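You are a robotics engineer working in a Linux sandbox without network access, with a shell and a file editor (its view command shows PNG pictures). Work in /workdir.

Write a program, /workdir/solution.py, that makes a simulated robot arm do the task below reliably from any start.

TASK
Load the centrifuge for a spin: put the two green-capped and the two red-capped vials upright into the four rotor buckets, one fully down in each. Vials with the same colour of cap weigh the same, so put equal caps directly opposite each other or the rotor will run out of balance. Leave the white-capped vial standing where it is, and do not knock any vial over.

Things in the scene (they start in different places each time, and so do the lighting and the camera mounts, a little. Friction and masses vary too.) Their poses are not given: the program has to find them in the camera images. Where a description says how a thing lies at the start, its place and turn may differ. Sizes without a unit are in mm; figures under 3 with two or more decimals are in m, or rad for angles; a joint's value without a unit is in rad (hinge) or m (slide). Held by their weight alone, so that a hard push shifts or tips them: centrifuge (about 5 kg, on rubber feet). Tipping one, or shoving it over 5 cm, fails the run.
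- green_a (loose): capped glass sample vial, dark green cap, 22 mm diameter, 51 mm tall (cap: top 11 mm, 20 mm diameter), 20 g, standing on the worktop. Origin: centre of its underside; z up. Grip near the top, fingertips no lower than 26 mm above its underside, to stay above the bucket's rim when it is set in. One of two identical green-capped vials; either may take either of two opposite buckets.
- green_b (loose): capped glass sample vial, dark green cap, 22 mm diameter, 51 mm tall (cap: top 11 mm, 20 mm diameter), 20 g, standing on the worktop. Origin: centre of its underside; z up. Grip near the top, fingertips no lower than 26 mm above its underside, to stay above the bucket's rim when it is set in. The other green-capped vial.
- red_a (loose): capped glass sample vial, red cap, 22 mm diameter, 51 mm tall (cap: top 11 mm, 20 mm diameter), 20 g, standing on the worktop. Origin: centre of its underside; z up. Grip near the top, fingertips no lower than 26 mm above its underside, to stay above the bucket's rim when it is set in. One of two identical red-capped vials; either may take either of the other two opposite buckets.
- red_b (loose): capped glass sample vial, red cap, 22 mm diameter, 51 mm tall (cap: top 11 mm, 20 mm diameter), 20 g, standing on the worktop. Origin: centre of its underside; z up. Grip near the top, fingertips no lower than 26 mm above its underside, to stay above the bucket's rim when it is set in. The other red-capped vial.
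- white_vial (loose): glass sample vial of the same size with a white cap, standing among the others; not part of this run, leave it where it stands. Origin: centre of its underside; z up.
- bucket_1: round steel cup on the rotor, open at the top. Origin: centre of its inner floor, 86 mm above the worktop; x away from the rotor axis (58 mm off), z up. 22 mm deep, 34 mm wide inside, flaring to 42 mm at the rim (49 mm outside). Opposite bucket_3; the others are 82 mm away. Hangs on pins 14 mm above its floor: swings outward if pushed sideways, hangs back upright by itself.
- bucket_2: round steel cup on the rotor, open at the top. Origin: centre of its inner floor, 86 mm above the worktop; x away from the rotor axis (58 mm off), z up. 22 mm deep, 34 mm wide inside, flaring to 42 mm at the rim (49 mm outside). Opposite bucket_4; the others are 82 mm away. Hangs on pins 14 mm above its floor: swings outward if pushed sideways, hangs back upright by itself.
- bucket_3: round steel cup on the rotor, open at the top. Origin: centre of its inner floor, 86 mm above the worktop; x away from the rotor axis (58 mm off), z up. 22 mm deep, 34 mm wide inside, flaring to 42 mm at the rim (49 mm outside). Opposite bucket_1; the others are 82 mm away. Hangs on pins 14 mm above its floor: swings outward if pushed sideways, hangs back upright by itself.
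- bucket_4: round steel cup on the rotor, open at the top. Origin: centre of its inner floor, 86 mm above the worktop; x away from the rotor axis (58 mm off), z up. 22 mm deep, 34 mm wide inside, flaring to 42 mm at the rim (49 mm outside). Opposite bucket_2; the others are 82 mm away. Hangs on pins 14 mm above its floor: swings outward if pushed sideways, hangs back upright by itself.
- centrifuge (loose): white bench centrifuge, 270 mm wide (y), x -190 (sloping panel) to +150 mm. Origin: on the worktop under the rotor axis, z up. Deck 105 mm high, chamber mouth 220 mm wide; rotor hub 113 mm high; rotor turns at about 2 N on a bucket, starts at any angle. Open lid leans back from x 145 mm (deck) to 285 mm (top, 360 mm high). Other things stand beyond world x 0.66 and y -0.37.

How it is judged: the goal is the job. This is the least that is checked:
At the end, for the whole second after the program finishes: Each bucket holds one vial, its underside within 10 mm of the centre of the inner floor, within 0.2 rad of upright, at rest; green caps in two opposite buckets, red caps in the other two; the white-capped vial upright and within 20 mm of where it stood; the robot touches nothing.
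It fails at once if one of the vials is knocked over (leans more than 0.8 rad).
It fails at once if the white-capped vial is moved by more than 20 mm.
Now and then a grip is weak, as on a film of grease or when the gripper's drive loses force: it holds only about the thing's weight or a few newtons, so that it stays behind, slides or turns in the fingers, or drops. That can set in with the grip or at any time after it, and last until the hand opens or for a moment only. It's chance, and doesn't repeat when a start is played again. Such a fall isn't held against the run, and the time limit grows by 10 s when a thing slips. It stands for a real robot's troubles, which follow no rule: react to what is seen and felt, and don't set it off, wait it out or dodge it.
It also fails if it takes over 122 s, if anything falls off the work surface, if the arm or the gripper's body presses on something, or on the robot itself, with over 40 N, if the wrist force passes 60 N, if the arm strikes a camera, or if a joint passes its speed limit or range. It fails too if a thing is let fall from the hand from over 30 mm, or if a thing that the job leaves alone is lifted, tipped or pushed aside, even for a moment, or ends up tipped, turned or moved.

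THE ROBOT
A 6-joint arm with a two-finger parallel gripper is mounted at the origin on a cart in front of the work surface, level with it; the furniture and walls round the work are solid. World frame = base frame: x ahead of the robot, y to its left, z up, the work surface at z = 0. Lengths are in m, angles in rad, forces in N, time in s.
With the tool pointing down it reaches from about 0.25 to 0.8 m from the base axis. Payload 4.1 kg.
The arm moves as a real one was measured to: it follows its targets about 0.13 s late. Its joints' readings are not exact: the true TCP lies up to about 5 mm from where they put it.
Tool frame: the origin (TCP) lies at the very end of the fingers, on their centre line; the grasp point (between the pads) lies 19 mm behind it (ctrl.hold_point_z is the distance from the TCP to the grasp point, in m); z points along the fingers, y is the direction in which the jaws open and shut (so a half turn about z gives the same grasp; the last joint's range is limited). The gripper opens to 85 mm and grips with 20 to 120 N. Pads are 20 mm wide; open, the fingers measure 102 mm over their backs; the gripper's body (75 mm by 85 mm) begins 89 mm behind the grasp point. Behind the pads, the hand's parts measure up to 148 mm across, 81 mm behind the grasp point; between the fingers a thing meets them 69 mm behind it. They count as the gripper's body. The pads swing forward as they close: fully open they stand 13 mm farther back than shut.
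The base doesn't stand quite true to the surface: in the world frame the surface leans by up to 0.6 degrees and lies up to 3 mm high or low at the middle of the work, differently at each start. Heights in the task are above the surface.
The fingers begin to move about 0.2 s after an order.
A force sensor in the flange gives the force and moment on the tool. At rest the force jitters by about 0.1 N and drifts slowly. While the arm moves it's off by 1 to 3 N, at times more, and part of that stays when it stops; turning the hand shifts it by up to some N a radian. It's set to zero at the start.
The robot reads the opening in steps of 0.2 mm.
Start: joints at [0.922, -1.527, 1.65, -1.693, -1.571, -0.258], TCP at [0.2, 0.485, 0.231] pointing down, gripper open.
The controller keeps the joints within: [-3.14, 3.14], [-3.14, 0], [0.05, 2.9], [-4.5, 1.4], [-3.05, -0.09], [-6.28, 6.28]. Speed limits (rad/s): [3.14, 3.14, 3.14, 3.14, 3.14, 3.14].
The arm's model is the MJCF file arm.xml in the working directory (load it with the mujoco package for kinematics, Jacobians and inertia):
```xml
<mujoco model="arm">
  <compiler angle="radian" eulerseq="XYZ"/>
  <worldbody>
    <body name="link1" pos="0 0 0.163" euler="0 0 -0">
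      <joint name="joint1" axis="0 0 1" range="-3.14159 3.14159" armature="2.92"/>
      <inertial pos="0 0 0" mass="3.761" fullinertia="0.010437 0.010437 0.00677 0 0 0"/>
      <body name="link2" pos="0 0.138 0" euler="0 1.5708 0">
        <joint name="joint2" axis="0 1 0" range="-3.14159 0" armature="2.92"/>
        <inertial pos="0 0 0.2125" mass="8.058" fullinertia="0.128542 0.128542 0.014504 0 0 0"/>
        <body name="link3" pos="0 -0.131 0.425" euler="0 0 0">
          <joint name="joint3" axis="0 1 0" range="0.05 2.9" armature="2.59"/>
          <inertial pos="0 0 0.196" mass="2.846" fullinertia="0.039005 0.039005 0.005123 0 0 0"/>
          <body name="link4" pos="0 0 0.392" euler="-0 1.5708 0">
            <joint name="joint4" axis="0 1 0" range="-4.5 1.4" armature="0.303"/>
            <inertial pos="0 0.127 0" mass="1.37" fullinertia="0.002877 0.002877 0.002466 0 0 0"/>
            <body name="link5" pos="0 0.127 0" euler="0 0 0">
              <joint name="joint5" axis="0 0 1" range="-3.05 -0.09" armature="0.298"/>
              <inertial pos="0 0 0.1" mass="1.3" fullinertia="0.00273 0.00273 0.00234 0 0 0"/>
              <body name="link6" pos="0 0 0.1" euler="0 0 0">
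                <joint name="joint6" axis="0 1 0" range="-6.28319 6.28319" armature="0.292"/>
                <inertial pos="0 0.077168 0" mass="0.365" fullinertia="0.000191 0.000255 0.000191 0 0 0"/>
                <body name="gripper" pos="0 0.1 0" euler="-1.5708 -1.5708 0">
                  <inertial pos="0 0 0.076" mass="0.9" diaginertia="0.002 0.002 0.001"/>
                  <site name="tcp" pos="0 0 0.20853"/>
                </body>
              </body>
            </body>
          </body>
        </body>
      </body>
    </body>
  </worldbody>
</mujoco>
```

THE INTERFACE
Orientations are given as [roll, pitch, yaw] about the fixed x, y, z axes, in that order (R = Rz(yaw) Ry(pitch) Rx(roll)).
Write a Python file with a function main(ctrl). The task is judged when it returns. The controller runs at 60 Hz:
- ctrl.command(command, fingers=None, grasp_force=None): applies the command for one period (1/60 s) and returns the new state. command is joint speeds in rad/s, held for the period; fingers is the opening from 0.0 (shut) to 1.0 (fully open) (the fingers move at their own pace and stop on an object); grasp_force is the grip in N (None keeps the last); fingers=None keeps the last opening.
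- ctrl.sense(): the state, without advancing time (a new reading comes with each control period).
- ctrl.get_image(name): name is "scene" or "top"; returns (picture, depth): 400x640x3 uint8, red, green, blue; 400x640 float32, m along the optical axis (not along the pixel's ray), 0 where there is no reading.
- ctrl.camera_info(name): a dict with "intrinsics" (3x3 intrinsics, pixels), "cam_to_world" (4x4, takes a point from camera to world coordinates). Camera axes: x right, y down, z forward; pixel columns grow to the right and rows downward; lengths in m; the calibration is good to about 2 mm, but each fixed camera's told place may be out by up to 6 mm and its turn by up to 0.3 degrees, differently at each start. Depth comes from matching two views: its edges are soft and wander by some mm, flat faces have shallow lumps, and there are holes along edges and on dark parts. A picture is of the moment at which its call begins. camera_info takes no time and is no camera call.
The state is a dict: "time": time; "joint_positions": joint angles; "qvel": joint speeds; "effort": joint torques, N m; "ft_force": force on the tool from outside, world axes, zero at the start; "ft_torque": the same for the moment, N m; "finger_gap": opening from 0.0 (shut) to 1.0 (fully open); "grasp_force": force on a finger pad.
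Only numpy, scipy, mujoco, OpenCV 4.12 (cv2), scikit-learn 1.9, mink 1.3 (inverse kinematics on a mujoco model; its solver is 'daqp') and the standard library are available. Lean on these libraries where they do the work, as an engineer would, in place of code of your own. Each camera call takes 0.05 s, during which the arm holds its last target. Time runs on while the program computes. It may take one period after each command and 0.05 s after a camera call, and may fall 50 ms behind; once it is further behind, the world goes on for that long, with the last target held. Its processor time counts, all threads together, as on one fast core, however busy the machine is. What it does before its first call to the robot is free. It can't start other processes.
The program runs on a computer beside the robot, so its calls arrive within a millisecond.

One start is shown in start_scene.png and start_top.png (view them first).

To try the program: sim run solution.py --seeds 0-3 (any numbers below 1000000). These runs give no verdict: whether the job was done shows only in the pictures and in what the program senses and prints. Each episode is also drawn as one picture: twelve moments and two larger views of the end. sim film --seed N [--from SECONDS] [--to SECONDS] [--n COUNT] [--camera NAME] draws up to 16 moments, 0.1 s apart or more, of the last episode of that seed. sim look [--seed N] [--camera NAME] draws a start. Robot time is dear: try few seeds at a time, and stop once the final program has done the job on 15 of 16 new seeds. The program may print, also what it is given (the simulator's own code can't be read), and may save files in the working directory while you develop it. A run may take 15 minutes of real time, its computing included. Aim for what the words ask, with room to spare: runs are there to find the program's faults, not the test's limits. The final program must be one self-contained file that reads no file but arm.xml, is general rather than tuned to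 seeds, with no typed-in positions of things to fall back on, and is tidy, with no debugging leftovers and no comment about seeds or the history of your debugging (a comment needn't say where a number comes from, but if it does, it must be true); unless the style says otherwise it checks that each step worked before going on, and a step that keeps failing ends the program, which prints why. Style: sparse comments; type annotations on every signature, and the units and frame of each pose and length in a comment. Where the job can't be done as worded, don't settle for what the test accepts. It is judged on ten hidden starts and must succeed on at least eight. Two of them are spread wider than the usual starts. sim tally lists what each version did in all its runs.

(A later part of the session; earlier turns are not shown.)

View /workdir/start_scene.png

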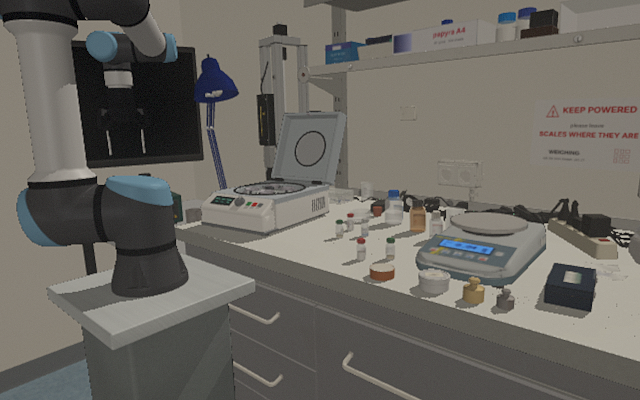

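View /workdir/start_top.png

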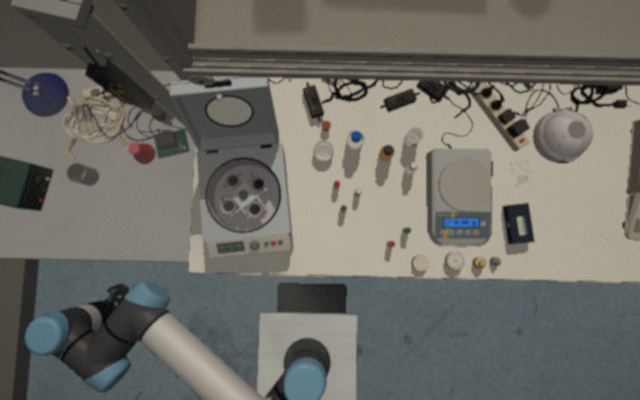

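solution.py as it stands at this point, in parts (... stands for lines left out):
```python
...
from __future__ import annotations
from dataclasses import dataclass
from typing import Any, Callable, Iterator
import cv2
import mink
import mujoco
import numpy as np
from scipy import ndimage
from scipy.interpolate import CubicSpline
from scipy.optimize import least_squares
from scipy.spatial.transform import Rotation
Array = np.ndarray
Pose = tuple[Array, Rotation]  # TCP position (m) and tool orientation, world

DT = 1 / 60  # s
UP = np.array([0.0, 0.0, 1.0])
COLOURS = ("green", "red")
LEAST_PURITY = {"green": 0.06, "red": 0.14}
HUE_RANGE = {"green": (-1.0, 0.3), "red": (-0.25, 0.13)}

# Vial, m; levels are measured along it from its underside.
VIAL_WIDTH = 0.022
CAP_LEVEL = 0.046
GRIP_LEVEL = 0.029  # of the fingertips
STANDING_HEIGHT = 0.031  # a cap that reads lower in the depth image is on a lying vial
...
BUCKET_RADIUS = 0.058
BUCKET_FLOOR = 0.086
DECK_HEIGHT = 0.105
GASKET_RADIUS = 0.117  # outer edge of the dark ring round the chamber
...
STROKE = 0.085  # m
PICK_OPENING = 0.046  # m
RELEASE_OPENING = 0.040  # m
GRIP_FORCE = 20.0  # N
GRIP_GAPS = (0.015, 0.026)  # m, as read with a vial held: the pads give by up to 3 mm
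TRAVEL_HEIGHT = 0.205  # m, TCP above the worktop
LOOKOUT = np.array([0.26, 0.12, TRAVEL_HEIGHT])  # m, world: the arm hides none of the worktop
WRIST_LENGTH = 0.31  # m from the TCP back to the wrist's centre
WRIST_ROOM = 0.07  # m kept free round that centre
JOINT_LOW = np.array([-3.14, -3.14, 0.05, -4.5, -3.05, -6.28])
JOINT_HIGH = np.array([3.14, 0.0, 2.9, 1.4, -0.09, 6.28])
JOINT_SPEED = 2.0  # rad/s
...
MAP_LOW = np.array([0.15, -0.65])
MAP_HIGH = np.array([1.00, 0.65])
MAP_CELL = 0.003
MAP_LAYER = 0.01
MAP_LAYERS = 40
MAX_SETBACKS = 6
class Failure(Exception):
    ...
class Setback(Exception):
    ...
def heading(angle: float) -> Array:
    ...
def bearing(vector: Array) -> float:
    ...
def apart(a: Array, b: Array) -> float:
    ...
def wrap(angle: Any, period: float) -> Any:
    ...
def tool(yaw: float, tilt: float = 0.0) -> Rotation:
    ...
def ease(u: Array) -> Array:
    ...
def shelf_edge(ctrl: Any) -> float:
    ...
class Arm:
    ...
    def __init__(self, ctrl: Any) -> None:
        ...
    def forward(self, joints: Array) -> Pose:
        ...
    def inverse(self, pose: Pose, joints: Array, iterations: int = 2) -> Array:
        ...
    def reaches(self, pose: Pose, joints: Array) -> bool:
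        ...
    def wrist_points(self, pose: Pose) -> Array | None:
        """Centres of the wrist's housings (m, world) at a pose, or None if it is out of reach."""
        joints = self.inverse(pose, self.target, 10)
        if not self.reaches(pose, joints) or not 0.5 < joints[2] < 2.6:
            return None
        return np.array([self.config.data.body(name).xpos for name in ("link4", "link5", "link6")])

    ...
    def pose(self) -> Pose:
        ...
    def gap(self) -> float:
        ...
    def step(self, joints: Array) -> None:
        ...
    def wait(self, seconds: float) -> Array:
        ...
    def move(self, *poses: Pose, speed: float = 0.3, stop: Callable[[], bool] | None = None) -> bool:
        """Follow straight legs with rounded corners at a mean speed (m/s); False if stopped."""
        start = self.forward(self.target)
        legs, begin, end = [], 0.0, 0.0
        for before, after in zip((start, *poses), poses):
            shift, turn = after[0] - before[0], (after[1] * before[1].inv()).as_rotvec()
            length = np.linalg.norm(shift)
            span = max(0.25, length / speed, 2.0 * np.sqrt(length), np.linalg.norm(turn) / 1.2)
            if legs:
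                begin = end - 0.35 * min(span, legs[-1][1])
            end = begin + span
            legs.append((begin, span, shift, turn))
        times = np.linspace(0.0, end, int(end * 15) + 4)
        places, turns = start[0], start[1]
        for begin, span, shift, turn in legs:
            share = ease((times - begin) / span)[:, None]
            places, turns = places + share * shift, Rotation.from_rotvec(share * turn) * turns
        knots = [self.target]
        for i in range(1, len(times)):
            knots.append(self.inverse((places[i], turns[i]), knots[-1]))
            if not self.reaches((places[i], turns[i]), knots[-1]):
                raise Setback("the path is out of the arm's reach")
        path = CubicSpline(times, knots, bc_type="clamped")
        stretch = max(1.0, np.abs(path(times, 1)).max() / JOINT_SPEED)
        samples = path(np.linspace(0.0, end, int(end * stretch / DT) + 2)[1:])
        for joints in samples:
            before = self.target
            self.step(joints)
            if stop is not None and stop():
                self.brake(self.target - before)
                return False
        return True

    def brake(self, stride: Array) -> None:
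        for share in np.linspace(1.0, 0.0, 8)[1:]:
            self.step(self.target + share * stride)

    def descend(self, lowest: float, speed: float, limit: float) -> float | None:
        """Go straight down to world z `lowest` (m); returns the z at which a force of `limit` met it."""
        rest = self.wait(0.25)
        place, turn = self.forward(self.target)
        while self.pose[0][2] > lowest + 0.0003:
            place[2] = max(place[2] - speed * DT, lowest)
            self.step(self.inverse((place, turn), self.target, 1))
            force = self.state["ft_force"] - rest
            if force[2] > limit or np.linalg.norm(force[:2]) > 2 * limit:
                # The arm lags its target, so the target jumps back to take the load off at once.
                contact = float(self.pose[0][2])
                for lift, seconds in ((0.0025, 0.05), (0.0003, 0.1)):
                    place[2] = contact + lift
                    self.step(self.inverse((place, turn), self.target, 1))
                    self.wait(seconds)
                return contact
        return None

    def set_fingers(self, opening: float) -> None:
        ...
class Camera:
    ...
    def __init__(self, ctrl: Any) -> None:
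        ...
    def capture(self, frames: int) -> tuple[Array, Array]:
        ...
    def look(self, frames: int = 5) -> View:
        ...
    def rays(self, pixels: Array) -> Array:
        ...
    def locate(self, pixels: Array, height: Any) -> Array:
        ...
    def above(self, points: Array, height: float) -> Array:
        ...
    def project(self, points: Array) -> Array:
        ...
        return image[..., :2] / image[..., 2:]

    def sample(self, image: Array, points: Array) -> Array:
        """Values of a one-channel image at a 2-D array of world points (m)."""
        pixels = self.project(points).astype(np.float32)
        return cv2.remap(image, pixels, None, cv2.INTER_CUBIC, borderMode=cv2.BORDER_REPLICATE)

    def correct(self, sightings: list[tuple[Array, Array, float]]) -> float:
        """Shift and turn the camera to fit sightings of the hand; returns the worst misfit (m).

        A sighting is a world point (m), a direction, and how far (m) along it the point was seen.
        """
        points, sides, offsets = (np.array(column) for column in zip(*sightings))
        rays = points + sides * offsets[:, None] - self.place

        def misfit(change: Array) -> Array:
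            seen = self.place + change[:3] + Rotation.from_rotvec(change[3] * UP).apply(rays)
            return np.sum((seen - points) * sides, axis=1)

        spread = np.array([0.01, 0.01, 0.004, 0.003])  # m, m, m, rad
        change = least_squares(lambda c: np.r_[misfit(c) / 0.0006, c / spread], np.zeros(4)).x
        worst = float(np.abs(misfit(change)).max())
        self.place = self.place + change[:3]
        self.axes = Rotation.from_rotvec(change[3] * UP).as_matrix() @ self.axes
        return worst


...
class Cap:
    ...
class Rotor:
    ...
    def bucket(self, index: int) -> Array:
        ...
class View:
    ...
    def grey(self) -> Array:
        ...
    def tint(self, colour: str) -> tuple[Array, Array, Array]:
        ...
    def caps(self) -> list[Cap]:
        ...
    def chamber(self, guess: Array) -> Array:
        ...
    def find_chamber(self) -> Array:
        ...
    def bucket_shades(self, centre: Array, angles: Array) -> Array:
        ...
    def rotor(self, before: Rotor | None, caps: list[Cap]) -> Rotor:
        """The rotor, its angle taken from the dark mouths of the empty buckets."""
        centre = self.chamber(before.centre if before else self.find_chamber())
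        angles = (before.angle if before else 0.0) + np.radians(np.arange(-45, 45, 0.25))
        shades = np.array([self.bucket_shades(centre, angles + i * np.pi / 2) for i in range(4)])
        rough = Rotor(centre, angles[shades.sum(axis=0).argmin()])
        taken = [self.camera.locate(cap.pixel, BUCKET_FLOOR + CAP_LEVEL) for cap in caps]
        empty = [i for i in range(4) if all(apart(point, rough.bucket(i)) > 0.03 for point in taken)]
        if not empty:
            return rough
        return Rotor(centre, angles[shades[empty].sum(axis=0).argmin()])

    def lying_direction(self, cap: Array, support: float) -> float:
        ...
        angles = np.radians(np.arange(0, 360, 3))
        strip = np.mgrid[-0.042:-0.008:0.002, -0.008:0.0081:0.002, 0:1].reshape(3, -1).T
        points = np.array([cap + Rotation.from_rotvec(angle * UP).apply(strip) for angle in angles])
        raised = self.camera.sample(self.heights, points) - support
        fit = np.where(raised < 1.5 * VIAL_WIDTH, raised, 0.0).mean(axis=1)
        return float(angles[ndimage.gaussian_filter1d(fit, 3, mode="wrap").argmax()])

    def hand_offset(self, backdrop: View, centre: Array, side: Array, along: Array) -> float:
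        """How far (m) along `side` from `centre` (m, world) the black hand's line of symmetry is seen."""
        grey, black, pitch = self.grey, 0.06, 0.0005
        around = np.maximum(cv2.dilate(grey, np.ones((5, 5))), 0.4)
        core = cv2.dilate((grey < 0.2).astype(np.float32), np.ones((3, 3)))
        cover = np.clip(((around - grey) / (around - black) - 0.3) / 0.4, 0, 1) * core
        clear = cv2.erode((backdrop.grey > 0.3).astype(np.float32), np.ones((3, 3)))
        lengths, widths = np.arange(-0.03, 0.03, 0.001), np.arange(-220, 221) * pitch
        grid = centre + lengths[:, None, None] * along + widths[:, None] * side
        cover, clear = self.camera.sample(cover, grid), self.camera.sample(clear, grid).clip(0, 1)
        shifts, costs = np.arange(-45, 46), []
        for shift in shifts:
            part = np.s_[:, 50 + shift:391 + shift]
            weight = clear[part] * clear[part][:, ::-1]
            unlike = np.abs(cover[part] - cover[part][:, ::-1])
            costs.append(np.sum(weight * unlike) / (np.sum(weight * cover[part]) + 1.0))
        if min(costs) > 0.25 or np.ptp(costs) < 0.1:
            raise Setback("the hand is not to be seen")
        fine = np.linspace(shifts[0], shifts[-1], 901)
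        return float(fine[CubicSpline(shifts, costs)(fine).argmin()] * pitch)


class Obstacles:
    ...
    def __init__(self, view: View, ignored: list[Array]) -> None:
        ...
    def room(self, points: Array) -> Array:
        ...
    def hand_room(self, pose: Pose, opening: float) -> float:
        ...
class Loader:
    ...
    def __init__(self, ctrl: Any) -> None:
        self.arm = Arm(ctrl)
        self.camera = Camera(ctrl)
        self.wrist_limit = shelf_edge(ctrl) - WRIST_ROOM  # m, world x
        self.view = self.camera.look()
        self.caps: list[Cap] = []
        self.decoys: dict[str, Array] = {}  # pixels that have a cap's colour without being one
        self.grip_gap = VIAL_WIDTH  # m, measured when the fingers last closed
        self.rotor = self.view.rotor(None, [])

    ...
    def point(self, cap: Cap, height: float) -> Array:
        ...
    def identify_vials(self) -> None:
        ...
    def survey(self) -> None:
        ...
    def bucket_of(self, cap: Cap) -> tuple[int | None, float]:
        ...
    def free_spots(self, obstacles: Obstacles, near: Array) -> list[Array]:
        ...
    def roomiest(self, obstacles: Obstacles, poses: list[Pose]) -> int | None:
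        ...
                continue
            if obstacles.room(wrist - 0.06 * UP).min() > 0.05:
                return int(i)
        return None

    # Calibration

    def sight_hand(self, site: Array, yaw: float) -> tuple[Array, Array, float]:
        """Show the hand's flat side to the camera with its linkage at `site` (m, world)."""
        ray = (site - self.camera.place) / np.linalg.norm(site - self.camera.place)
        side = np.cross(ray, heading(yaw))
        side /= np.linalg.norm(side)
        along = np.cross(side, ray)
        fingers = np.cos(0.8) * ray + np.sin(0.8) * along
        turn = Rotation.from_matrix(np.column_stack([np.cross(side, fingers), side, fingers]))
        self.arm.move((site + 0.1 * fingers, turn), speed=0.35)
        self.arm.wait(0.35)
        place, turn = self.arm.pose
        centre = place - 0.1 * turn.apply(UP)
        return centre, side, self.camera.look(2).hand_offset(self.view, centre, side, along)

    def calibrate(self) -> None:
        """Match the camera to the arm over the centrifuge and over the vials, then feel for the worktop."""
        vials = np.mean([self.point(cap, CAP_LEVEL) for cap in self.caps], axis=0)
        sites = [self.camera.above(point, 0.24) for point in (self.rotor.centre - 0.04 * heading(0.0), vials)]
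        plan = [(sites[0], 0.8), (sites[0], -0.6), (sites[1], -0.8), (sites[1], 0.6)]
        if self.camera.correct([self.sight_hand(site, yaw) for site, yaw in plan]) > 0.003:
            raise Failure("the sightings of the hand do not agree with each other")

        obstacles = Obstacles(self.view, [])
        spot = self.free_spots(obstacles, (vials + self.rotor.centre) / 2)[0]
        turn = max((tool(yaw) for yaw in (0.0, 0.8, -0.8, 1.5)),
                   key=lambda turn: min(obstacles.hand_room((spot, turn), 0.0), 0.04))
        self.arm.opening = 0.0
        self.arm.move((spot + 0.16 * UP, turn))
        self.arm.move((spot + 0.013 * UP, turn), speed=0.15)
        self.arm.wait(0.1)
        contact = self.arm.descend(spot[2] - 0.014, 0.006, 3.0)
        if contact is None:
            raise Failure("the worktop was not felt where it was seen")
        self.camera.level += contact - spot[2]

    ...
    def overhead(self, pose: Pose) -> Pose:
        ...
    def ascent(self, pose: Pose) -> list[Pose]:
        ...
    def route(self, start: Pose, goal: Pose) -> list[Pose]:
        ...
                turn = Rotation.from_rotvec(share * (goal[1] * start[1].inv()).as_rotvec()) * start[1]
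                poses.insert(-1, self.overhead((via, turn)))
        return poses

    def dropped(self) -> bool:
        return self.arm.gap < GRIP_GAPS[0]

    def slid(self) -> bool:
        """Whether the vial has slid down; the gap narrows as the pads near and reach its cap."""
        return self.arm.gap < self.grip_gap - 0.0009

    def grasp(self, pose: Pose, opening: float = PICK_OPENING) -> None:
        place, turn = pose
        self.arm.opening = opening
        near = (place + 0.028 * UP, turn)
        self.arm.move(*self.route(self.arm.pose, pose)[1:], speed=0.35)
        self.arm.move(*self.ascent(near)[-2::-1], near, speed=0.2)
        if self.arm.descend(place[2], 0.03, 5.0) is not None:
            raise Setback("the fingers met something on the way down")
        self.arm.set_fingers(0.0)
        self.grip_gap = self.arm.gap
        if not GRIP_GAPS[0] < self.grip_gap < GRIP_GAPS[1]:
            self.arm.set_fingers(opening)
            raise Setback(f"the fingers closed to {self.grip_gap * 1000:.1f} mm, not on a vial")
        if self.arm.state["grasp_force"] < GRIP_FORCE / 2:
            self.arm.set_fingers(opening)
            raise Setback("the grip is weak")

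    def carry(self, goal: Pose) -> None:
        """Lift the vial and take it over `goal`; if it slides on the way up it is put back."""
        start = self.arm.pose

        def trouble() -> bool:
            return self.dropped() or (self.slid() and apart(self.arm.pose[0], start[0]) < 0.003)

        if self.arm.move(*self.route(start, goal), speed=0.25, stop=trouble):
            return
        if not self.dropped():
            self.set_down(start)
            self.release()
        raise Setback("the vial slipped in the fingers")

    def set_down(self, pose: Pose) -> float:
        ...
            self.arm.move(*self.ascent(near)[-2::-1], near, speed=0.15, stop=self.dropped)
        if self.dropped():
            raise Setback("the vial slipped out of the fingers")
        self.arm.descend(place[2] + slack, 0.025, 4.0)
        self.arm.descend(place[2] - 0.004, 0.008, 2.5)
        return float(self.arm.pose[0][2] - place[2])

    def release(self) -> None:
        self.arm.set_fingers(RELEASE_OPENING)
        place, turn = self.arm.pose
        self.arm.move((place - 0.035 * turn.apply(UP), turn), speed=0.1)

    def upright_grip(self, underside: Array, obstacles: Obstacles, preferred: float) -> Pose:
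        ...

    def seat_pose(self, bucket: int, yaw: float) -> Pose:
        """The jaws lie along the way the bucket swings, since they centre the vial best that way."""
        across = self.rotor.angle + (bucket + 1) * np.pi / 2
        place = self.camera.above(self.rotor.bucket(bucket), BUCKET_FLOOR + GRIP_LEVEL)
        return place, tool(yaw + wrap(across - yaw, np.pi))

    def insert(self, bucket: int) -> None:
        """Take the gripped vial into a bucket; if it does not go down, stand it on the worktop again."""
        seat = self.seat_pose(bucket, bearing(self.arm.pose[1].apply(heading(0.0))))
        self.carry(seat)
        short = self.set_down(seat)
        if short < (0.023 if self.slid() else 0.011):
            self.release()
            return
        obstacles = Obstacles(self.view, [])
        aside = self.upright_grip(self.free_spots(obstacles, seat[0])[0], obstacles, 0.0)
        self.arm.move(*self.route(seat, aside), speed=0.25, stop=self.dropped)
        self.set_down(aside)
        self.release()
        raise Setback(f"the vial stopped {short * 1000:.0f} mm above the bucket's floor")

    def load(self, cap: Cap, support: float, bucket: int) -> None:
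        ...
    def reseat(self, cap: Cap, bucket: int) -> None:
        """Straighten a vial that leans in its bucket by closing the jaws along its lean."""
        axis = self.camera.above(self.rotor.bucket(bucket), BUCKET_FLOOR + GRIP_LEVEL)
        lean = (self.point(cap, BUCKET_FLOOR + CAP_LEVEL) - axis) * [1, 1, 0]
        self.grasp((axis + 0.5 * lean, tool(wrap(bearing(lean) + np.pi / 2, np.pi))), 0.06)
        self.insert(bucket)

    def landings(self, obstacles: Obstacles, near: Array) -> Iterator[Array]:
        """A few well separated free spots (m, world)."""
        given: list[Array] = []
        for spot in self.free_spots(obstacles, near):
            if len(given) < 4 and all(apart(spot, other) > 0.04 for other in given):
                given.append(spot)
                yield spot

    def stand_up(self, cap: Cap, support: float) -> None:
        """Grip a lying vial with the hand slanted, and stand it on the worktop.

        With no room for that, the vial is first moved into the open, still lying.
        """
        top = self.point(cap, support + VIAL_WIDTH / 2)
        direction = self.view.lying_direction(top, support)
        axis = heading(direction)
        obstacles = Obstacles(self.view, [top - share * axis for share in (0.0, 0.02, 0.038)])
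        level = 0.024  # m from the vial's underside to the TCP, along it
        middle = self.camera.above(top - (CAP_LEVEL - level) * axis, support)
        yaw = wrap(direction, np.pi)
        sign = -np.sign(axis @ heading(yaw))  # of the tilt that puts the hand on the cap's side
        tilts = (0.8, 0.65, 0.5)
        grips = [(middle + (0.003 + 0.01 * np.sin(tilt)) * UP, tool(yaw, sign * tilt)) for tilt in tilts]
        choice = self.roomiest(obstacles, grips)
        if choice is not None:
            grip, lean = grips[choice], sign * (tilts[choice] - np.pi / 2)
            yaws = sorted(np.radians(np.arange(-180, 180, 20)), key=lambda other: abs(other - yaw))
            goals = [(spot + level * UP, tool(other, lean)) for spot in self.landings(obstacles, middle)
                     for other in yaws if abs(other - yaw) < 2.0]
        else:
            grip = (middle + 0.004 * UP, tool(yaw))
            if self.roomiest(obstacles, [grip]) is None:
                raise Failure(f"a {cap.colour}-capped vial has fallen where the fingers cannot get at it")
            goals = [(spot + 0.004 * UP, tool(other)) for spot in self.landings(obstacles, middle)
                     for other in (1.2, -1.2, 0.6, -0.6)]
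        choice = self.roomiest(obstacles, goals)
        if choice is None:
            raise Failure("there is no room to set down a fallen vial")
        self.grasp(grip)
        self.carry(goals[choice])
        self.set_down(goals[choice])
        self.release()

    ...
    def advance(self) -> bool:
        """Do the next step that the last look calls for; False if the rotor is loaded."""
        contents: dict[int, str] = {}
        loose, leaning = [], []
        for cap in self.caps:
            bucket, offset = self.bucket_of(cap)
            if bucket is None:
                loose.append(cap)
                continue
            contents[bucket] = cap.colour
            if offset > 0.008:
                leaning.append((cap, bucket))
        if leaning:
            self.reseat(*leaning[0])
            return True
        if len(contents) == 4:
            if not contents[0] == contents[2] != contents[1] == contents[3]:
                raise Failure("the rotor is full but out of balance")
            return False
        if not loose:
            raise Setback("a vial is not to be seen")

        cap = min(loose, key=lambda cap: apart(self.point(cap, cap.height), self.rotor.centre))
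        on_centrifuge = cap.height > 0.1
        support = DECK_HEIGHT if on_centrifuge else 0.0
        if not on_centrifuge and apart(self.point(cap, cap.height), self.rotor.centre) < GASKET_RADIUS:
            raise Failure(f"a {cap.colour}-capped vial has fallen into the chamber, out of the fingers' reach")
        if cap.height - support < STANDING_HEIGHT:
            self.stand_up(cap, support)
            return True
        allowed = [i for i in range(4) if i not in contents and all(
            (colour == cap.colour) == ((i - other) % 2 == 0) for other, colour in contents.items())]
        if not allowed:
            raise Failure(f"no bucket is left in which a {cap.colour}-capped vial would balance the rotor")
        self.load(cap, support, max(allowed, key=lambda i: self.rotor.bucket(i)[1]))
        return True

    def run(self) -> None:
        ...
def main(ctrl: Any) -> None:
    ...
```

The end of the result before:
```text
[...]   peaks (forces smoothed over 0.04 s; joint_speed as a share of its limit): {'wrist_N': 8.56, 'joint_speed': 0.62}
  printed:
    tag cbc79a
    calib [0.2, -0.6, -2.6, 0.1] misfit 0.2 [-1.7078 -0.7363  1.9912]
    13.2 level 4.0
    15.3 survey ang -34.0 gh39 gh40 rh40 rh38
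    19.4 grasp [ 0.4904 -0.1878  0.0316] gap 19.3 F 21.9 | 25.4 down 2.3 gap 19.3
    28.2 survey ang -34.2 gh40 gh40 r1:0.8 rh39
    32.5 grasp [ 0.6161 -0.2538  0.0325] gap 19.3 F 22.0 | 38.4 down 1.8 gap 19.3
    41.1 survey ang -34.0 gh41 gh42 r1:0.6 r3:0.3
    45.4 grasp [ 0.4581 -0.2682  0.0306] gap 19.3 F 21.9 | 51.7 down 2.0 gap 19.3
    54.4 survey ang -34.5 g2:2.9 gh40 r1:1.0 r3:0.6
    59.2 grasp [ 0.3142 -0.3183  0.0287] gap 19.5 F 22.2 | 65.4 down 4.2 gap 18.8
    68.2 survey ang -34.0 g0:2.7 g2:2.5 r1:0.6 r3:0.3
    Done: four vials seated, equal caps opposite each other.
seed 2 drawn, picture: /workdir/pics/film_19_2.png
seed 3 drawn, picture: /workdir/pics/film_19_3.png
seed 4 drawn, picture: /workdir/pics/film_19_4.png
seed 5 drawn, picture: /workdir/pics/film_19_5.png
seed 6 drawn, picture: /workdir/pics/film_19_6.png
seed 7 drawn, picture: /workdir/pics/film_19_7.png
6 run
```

```bash
cd /workdir; python - <<'E'
import pickle,numpy as np,cv2,solution as S,off2
np.set_printoptions(precision=4,suppress=True,linewidth=200)
class C:
    def sense(s):return {'joint_positions':np.zeros(6)}
A=S.Arm(C())
for tag,a,b,k in(('14dd72',30.9,32.3,3),('cbc79a',59,65.5,8)):
    L=pickle.load(open(f'data/r_{tag}.pkl','rb'))['log']
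    for r in L[(L[:,0]>a)&(L[:,0]<b)][::k]:print(r[0].round(2),A.forward(r[1:7])[0],r[7:12])
V=[v for t,v in off2.views('data/r_2eb24b.pkl')]
cv2.imwrite('t.png',np.hstack([cv2.resize((v.picture[100:330,130:360]*200).clip(0,255).astype('u1'),None,fx=3,fy=3,interpolation=cv2.INTER_CUBIC) for v in V])[...,::-1])
E
```

View /workdir/t.png

```text
30.91 [ 0.4504 -0.2159  0.0292] [ 3.5737 -4.4697  0.0537  0.046   0.    ]
30.96 [ 0.4504 -0.2159  0.0292] [ 3.5474 -4.3011 -0.1468  0.046   0.    ]
31.01 [ 0.4504 -0.2159  0.0292] [ 3.5802 -4.5402  0.0216  0.0446  0.    ]
31.06 [ 0.4504 -0.2159  0.0292] [ 3.4561 -4.2492 -0.3209  0.0376  0.    ]
31.11 [ 0.4504 -0.2159  0.0292] [ 3.5663 -4.2661 -0.2179  0.0301  0.    ]
31.16 [ 0.4504 -0.2159  0.0292] [ 3.5993 -4.2243  0.0822  0.0226  0.0012]
31.21 [ 0.4505 -0.2161  0.0294] [ 2.8891 -3.9061  2.5149  0.0193 21.8154]
31.26 [ 0.4505 -0.216   0.0293] [ 2.9256 -4.1903  2.796   0.0193 21.8195]
31.31 [ 0.4505 -0.216   0.0294] [ 3.1155 -4.0661  2.6873  0.0193 21.8147]
31.36 [ 0.4505 -0.216   0.0294] [ 3.706  -4.4078 -0.2302  0.0193 21.644 ]
31.41 [ 0.4504 -0.2159  0.0294] [ 3.5959 -4.1475 -1.2703  0.0193 21.6514]
31.46 [ 0.4503 -0.2158  0.0303] [ 3.6464 -4.8787 -1.5266  0.0218  1.3761]
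31.51 [ 0.4502 -0.2157  0.0328] [ 3.3041 -5.0665 -1.813   0.0218  0.5673]
31.56 [ 0.4501 -0.2157  0.0379] [ 1.8447 -5.6646 -1.9685  0.0195  3.85  ]
31.61 [ 0.4501 -0.2157  0.046 ] [ 3.3504 -4.7504 -2.0122  0.02    0.2231]
31.66 [ 0.4502 -0.2158  0.0572] [ 3.7113 -5.415  -3.9828  0.019   0.    ]
31.71 [ 0.4504 -0.216   0.0714] [ 4.0082 -5.7489 -3.2856  0.0105  0.    ]
31.76 [ 0.4507 -0.2162  0.0873] [ 4.374  -5.9241  0.2573  0.0007  0.    ]
31.81 [ 0.451  -0.2164  0.1017] [ 3.5951 -4.7541  2.0257  0.      0.    ]
31.86 [ 0.4509 -0.2164  0.1117] [ 3.7767 -4.7368  2.9684  0.      0.    ]
31.91 [ 0.4507 -0.2161  0.1172] [ 3.4923 -4.5504  0.9983  0.      0.    ]
31.96 [ 0.4503 -0.2158  0.1209] [ 4.9808 -4.2183 -0.5777  0.      0.    ]
32.01 [ 0.45   -0.2156  0.1252] [ 3.8425 -5.0824 -1.0332  0.      0.    ]
32.06 [ 0.45   -0.2156  0.1316] [ 2.9177 -4.6895 -1.3871  0.      0.    ]
32.11 [ 0.4501 -0.2157  0.1405] [ 2.6293 -4.1614 -2.4063  0.      0.    ]
32.16 [ 0.4503 -0.2159  0.1514] [ 4.1138 -5.6703 -1.9047  0.      0.    ]
32.21 [ 0.4506 -0.2161  0.1635] [ 5.2152 -3.3587 -0.6049  0.      0.    ]
32.26 [ 0.4509 -0.2163  0.1755] [ 3.7593 -3.9072  0.1805  0.      0.    ]
59.02 [ 0.3142 -0.3183  0.0287] [ 0.0759 -1.0159 -0.1628  0.0277  0.    ]
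59.15 [ 0.3143 -0.3184  0.0289] [ 0.2182 -0.267   3.2146  0.0195 22.1804]
59.28 [ 0.3143 -0.3184  0.0289] [ 0.2946 -0.8794  0.1754  0.0195 21.9585]
59.42 [ 0.314  -0.318   0.0338] [ 0.2559 -0.9055 -1.9213  0.0195 21.9225]
59.55 [ 0.3141 -0.3182  0.057 ] [-1.1831 -1.3728 -0.9832  0.0195 21.9231]
59.68 [ 0.3145 -0.3189  0.0997] [-0.1671  0.1085 -0.1445  0.0195 21.9239]
59.82 [ 0.3148 -0.3194  0.1484] [-0.1987  0.0033  0.7883  0.0213  6.4134]
59.95 [ 0.3151 -0.3186  0.1855] [-0.0852 -0.2804  1.6371  0.0188 24.938 ]
60.08 [ 0.3168 -0.3143  0.2014] [ 0.0542 -1.4572  0.718   0.0188 24.9374]
60.22 [ 0.3217 -0.3038  0.2044] [-0.2415 -0.9421 -0.2258  0.0188 24.9363]
60.35 [ 0.3308 -0.2852  0.205 ] [-0.2117 -1.1665 -0.6016  0.0188 24.936 ]
60.48 [ 0.3446 -0.2578  0.2054] [ 0.1094 -0.961  -0.5009  0.0188 24.9354]
60.62 [ 0.3628 -0.2216  0.2059] [-0.9915 -1.7502 -0.4111  0.0188 24.9356]
60.75 [ 0.3847 -0.1776  0.2065] [-0.5646  0.5949  1.6607  0.0188 24.9353]
60.88 [ 0.4096 -0.1277  0.2071] [ 1.0249 -1.5877 -1.952   0.0188 24.9351]
61.02 [ 0.4363 -0.0739  0.2079] [-0.3311 -0.3988 -0.1457  0.0188 24.9352]
61.15 [ 0.4636 -0.0186  0.2087] [ 0.6335  0.2387 -0.9897  0.0188 24.9351]
61.28 [0.4903 0.0357 0.2095] [ 1.3628  0.6496 -0.9922  0.0188 24.9351]
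61.42 [0.5151 0.0866 0.2101] [-1.0965 -1.1051  0.1465  0.0188 24.9349]
61.55 [0.537  0.1317 0.2106] [ 1.261  -0.6814 -1.9737  0.0188 24.9345]
61.68 [0.5552 0.1693 0.211 ] [ 1.2861 -1.1934  0.1412  0.0188 24.9347]
61.82 [0.5691 0.1981 0.2112] [ 0.7181  0.1435 -0.2117  0.0188 24.9347]
61.95 [0.5786 0.2177 0.2113] [ 1.5039  1.1622 -0.3382  0.0188 24.9347]
62.08 [0.5839 0.2289 0.2114] [ 0.562   0.6312  0.0177  0.0188 24.9348]
62.22 [0.5861 0.2334 0.2115] [ 0.4296 -0.5689  0.1223  0.0188 24.9348]
62.35 [0.5868 0.2344 0.2106] [ 0.0152 -0.9718  0.4739  0.0188 24.9361]
62.48 [0.5871 0.2345 0.1982] [ 0.0875 -0.9658  0.3121  0.0188 24.937 ]
62.62 [0.5869 0.2345 0.1739] [ 0.6684 -0.4032 -0.5116  0.0188 24.9335]
62.75 [0.5865 0.2344 0.1587] [ 0.2176  0.0332 -1.0108  0.0188 24.9329]
62.88 [0.5867 0.2345 0.1559] [-0.116  -1.3524  0.5257  0.0188 24.9345]
63.02 [0.5867 0.2345 0.1554] [ 0.146  -1.1887  1.0124  0.0188 24.9353]
63.15 [0.5868 0.2345 0.1532] [ 0.3827 -0.5309  0.4335  0.0188 24.935 ]
63.28 [0.5867 0.2345 0.1499] [ 0.3093 -1.0798  0.6097  0.0188 24.9351]
63.42 [0.5867 0.2345 0.1466] [ 0.6228 -1.0492  0.8159  0.0188 24.9351]
63.55 [0.5867 0.2345 0.1433] [ 0.0968 -0.7045 -0.0176  0.0188 24.9349]
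63.68 [0.5867 0.2345 0.14  ] [ 0.1649 -0.269   0.3703  0.0188 24.9352]
63.82 [0.5867 0.2345 0.1366] [ 0.667  -0.0957  0.0857  0.0188 24.9351]
63.95 [0.5867 0.2345 0.1333] [-0.1604 -0.1239 -0.3817  0.0188 24.9351]
64.08 [0.5867 0.2345 0.131 ] [ 0.2278 -0.3899 -0.2393  0.0188 24.9348]
64.22 [0.5867 0.2345 0.1306] [ 0.4958 -0.2869 -0.1766  0.0188 24.9349]
64.35 [0.5867 0.2345 0.1306] [ 0.3776 -0.4359 -0.1253  0.0188 24.9351]
64.48 [0.5867 0.2345 0.1304] [ 0.2671 -0.2301  0.1053  0.0188 24.9352]
64.62 [0.5868 0.2345 0.1295] [-0.0926 -0.7199  0.0865  0.0188 24.9349]
64.75 [0.5867 0.2345 0.1285] [ 0.0391 -0.4396 -0.3932  0.0188 24.9352]
64.88 [0.5867 0.2345 0.1274] [ 0.1921 -0.1699 -0.5931  0.0188 24.9351]
65.02 [0.5867 0.2345 0.1263] [ 0.3663 -0.6266  0.1431  0.0188 24.9351]
65.15 [0.5867 0.2345 0.1253] [ 0.6658 -1.0634  0.1498  0.0188 24.9347]
65.28 [0.5867 0.2345 0.1253] [ 0.6908 -0.6013  0.0709  0.0188 24.9369]
65.42 [0.5868 0.2345 0.1256] [ 0.1883 -1.0335 -0.1229  0.0188 24.936 ]
```

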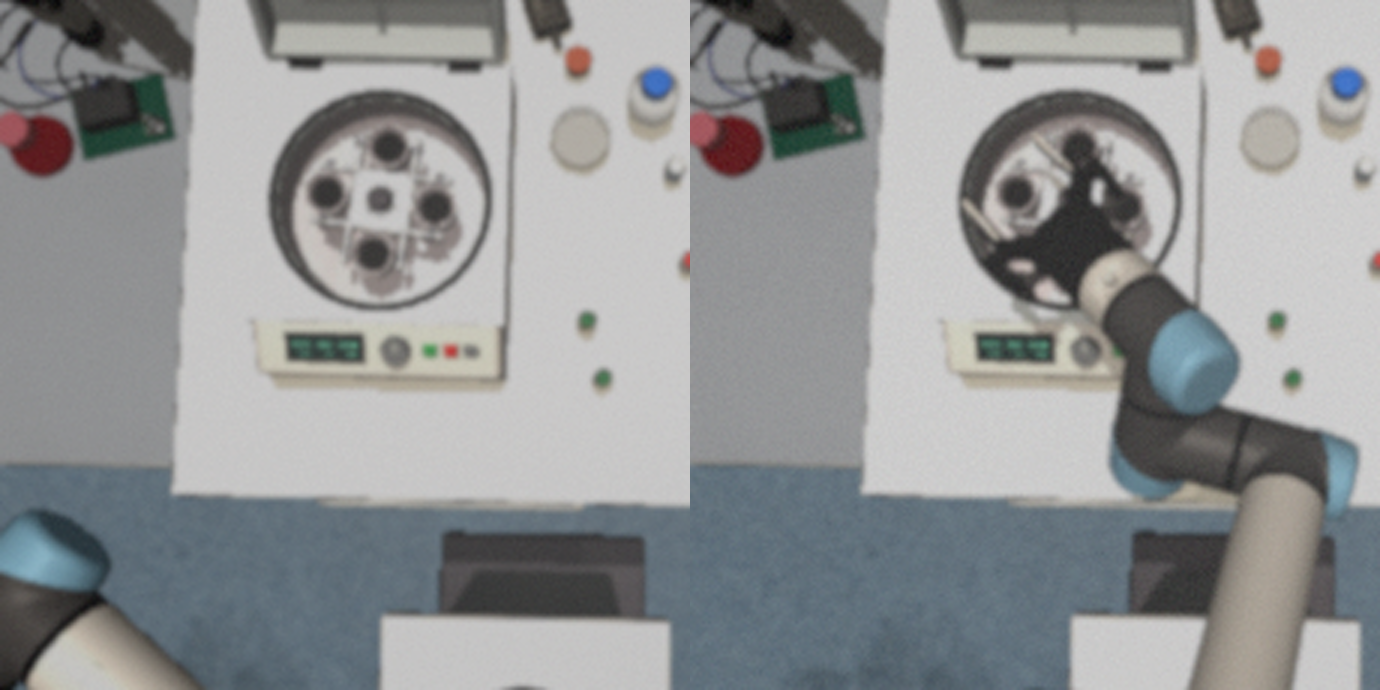

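```bash
cd /workdir; python - <<'E'
s=open('solution.py').read()
def rep(a,b):
    global s
    assert s.count(a)==1,a
    s=s.replace(a,b)
def between(a,b,new):
    global s
    i=s.index(a);j=s.index(b,i);s=s[:i]+new+s[j:]
rep('"red": (-0.25, 0.13)','"red": (-0.3, 0.2)')
between("        samples = path(","    def descend(",'''        clock, braking = 0.0, False
        pace = 1.0
        while clock < end and pace > 0.01:
            clock = min(clock + pace * DT / stretch, end)
            self.step(path(clock))
            braking = braking or (stop is not None and stop())
            if braking:
                pace -= DT / 0.2
        return not braking

''')
rep("        clock, braking = 0.0, False\n        pace = 1.0\n","        clock, pace, braking = 0.0, 1.0, False\n")
between("        grey, black, pitch","        cover, clear = self.camera.sample",'''        grey, pitch = self.grey, 0.0005
        lengths, widths = np.arange(-0.03, 0.03, 0.001), np.arange(-220, 221) * pitch
        grid = centre + lengths[:, None, None] * along + widths[:, None] * side
        black = float(np.percentile(self.camera.sample(grey, grid), 12))
        around = np.maximum(cv2.dilate(grey, np.ones((5, 5))), black + 0.34)
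        core = cv2.dilate((grey < black + 0.14).astype(np.float32), np.ones((3, 3)))
        cover = np.clip(((around - grey) / (around - black) - 0.3) / 0.4, 0, 1) * core
        clear = cv2.erode((backdrop.grey > black + 0.22).astype(np.float32), np.ones((3, 3)))
''')
rep("along: Array) -> float:","along: Array) -> float | None:")
rep('''            raise Setback("the hand is not to be seen")
''','''            return None
''')
rep('''        if not empty:
            return rough
        return Rotor(centre, angles[shades[empty].sum(axis=0).argmin()])
''','''        angle = angles[shades[empty].sum(axis=0).argmin()] if empty else rough.angle
        # Fewer empty buckets give a rougher angle, so a small change is not believed.
        return Rotor(centre, before.angle if before and abs(angle - before.angle) < 0.035 else angle)
''')
rep("def sight_hand(self, site: Array, yaw: float) -> tuple[Array, Array, float]:","def sight_hand(self, site: Array, yaw: float) -> Sighting | None:")
rep("        return centre, side, self.camera.look(2).hand_offset(self.view, centre, side, along)\n",
"""        offset = self.camera.look(2).hand_offset(self.view, centre, side, along)
        return None if offset is None else (centre, side, offset)
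""")
rep("\nDT = ","Sighting = tuple[Array, Array, float]  # world point (m), direction, how far (m) along that it was seen\n\nDT = ")
between('    def correct(','        points, sides, offsets','''    def correct(self, sightings: list[Sighting]) -> float:
        """Shift and turn the camera to fit sightings of the hand; returns the worst misfit (m)."""
''')
between("        plan = [(sites[0]","            raise Failure(\"the sightings",'''        sightings = []
        for site, yaw in ((sites[0], 0.8), (sites[0], -0.6), (sites[1], -0.8), (sites[1], 0.6)):
            sighting = self.sight_hand(site, yaw) or self.sight_hand(site - 0.06 * heading(yaw), yaw)
            if sighting is None:
                raise Failure("the top camera cannot make out the hand")
            sightings.append(sighting)
        if self.camera.correct(sightings) > 0.003:
''')
between("    def slid(self)","    def grasp(",'''    def slipping(self) -> bool:
        """Whether this grip has faltered: lost its force, or narrowed as the vial slid towards its cap."""
        weak = self.arm.state["grasp_force"] < GRIP_FORCE / 2
        self.faltered = self.faltered or weak or self.arm.gap < self.grip_gap - 0.0009
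        return self.faltered

''')
rep("        self.grip_gap = self.arm.gap\n","        self.grip_gap, self.faltered = self.arm.gap, False\n")
rep('''        if self.arm.state["grasp_force"] < GRIP_FORCE / 2:
            self.arm.set_fingers(opening)''','''        if self.slipping():
            self.arm.set_fingers(opening)''')
rep("last closed\n","last closed\n        self.faltered = False\n")
between("    def carry(","    def release(",'''    def carry(self, goal: Pose, obstacles: Obstacles) -> None:
        """Lift the vial and take it over `goal`; if the grip falters, put it down at the nearest safe place."""
        start = self.arm.pose
        lifted = (start[0] + 0.012 * UP, start[1])
        if (self.arm.move(lifted, speed=0.04, stop=self.slipping)
                and self.arm.move(*self.route(lifted, goal), speed=0.25, stop=self.slipping)):
            return
        here = self.arm.forward(self.arm.target)
        if self.dropped():
            raise Setback("the vial slipped out of the fingers")
        if apart(here[0], start[0]) < 0.02:
            self.put_down(start)
        elif apart(here[0], goal[0]) > 0.18 and start[1].apply(UP)[2] < -0.99:
            self.put_aside(here[0], start[0][2] - self.camera.above(start[0], 0.0)[2], obstacles)
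        else:
            self.arm.move(*self.route(here, goal), speed=0.25, stop=self.dropped)
            return
        raise Setback("the grip faltered")

    def set_down(self, pose: Pose) -> float:
        """Lower the vial until it is felt to stand; returns how far (m) above `pose` that was."""
        place, turn = pose
        slack = 0.022 if self.slipping() else 0.01  # m that it may stand sooner than expected
        near = (np.r_[place[:2], min(place[2] + slack + 0.02, self.arm.pose[0][2])], turn)
        if not self.dropped():
            self.arm.move(*self.ascent(near)[-2::-1] if near[0][2] > place[2] + slack else [], near,
                          speed=0.15, stop=self.dropped)
        if self.dropped():
            raise Setback("the vial slipped out of the fingers")
        self.arm.descend(place[2] + slack, 0.025, 4.0, self.dropped)
        self.arm.descend(place[2] - 0.004, 0.009, 2.5, self.dropped)
        if self.dropped():
            raise Setback("the vial slipped out of the fingers")
        return float(self.arm.pose[0][2] - place[2])

    def put_down(self, pose: Pose) -> None:
        self.set_down(pose)
        self.release()

    def put_aside(self, near: Array, level: float, obstacles: Obstacles) -> None:
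        """Put a vial held from above on a free spot near a world point (m), the TCP at the height `level` (m)."""
        here = self.arm.forward(self.arm.target)
        yaw = bearing(here[1].apply(heading(0.0)))
        poses = [(spot + level * UP, tool(yaw + turn)) for spot in self.landings(obstacles, near)
                 for turn in (0.0, 0.7, -0.7)]
        pose = poses[self.roomiest(obstacles, poses) or 0]
        self.arm.move(*self.route(here, pose), speed=0.25, stop=self.dropped)
        self.put_down(pose)

''')
rep("def descend(self, lowest: float, speed: float, limit: float) -> float | None:","def descend(self, lowest: float, speed: float, limit: float,\n                stop: Callable[[], bool] | None = None) -> float | None:")
rep("while self.pose[0][2] > lowest + 0.0003:","while self.pose[0][2] > lowest + 0.0003 and not (stop and stop()):")
rep("braking or (stop is not None and stop())","braking or bool(stop and stop())")
between("    def insert(","    def landings(",'''    def insert(self, bucket: int, obstacles: Obstacles) -> None:
        """Take the gripped vial into a bucket; if it does not go down, stand it on the worktop again."""
        seat = self.seat_pose(bucket, bearing(self.arm.pose[1].apply(heading(0.0))))
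        self.carry(seat, obstacles)
        short = self.set_down(seat)
        if short > (0.018 if self.slipping() else 0.012):
            self.faltered = True
            self.put_aside(seat[0], GRIP_LEVEL, obstacles)
            raise Setback(f"the vial stopped {short * 1000:.0f} mm above the bucket's floor")
        self.release()

    def load(self, cap: Cap, support: float, bucket: int) -> None:
        """Move a vial that stands at the height `support` (m) into a bucket."""
        top = self.point(cap, support + CAP_LEVEL)
        obstacles = Obstacles(self.view, [top])
        preferred = self.rotor.angle + (bucket + 1) * np.pi / 2
        self.grasp(self.upright_grip(top - CAP_LEVEL * UP, obstacles, preferred))
        self.insert(bucket, obstacles)

    def reseat(self, cap: Cap, bucket: int) -> None:
        """Straighten a vial that leans in its bucket by closing the jaws along its lean."""
        axis = self.camera.above(self.rotor.bucket(bucket), BUCKET_FLOOR + GRIP_LEVEL + 0.004)
        lean = (self.point(cap, BUCKET_FLOOR + CAP_LEVEL) - axis) * [1, 1, 0]
        self.grasp((axis + 0.5 * lean, tool(wrap(bearing(lean) + np.pi / 2, np.pi))), 0.06)
        self.faltered = True
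        self.put_down((axis - 0.004 * UP, self.arm.pose[1]))

''')
rep("""        self.carry(goals[choice])
        self.set_down(goals[choice])
        self.release()
""","""        self.carry(goals[choice], obstacles)
        self.put_down(goals[choice])
""")
rep("cap = min(loose, key=lambda cap: apart(self.point(cap, cap.height), self.rotor.centre))",
"""cap = min(loose, key=lambda cap: (not STANDING_HEIGHT < cap.height < 0.06,
                                          apart(self.point(cap, cap.height), self.rotor.centre)))""")
open('solution.py','w').write(s)
E
sed -n '/def carry/,/def upright_grip/p' solution.py
```

```text
    def carry(self, goal: Pose, obstacles: Obstacles) -> None:
        """Lift the vial and take it over `goal`; if the grip falters, put it down at the nearest safe place."""
        start = self.arm.pose
        lifted = (start[0] + 0.012 * UP, start[1])
        if (self.arm.move(lifted, speed=0.04, stop=self.slipping)
                and self.arm.move(*self.route(lifted, goal), speed=0.25, stop=self.slipping)):
            return
        here = self.arm.forward(self.arm.target)
        if self.dropped():
            raise Setback("the vial slipped out of the fingers")
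        if apart(here[0], start[0]) < 0.02:
            self.put_down(start)
        elif apart(here[0], goal[0]) > 0.18 and start[1].apply(UP)[2] < -0.99:
            self.put_aside(here[0], start[0][2] - self.camera.above(start[0], 0.0)[2], obstacles)
        else:
            self.arm.move(*self.route(here, goal), speed=0.25, stop=self.dropped)
            return
        raise Setback("the grip faltered")

    def set_down(self, pose: Pose) -> float:
        """Lower the vial until it is felt to stand; returns how far (m) above `pose` that was."""
        place, turn = pose
        slack = 0.022 if self.slipping() else 0.01  # m that it may stand sooner than expected
        near = (np.r_[place[:2], min(place[2] + slack + 0.02, self.arm.pose[0][2])], turn)
        if not self.dropped():
            self.arm.move(*self.ascent(near)[-2::-1] if near[0][2] > place[2] + slack else [], near,
                          speed=0.15, stop=self.dropped)
        if self.dropped():
            raise Setback("the vial slipped out of the fingers")
        self.arm.descend(place[2] + slack, 0.025, 4.0, self.dropped)
        self.arm.descend(place[2] - 0.004, 0.009, 2.5, self.dropped)
        if self.dropped():
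            raise Setback("the vial slipped out of the fingers")
        return float(self.arm.pose[0][2] - place[2])

    def put_down(self, pose: Pose) -> None:
        self.set_down(pose)
        self.release()

    def put_aside(self, near: Array, level: float, obstacles: Obstacles) -> None:
        """Put a vial held from above on a free spot near a world point (m), the TCP at the height `level` (m)."""
        here = self.arm.forward(self.arm.target)
        yaw = bearing(here[1].apply(heading(0.0)))
        poses = [(spot + level * UP, tool(yaw + turn)) for spot in self.landings(obstacles, near)
                 for turn in (0.0, 0.7, -0.7)]
        pose = poses[self.roomiest(obstacles, poses) or 0]
        self.arm.move(*self.route(here, pose), speed=0.25, stop=self.dropped)
        self.put_down(pose)

    def release(self) -> None:
        self.arm.set_fingers(RELEASE_OPENING)
        place, turn = self.arm.pose
        self.arm.move((place - 0.035 * turn.apply(UP), turn), speed=0.1)

    def upright_grip(self, underside: Array, obstacles: Obstacles, preferred: float) -> Pose:
```

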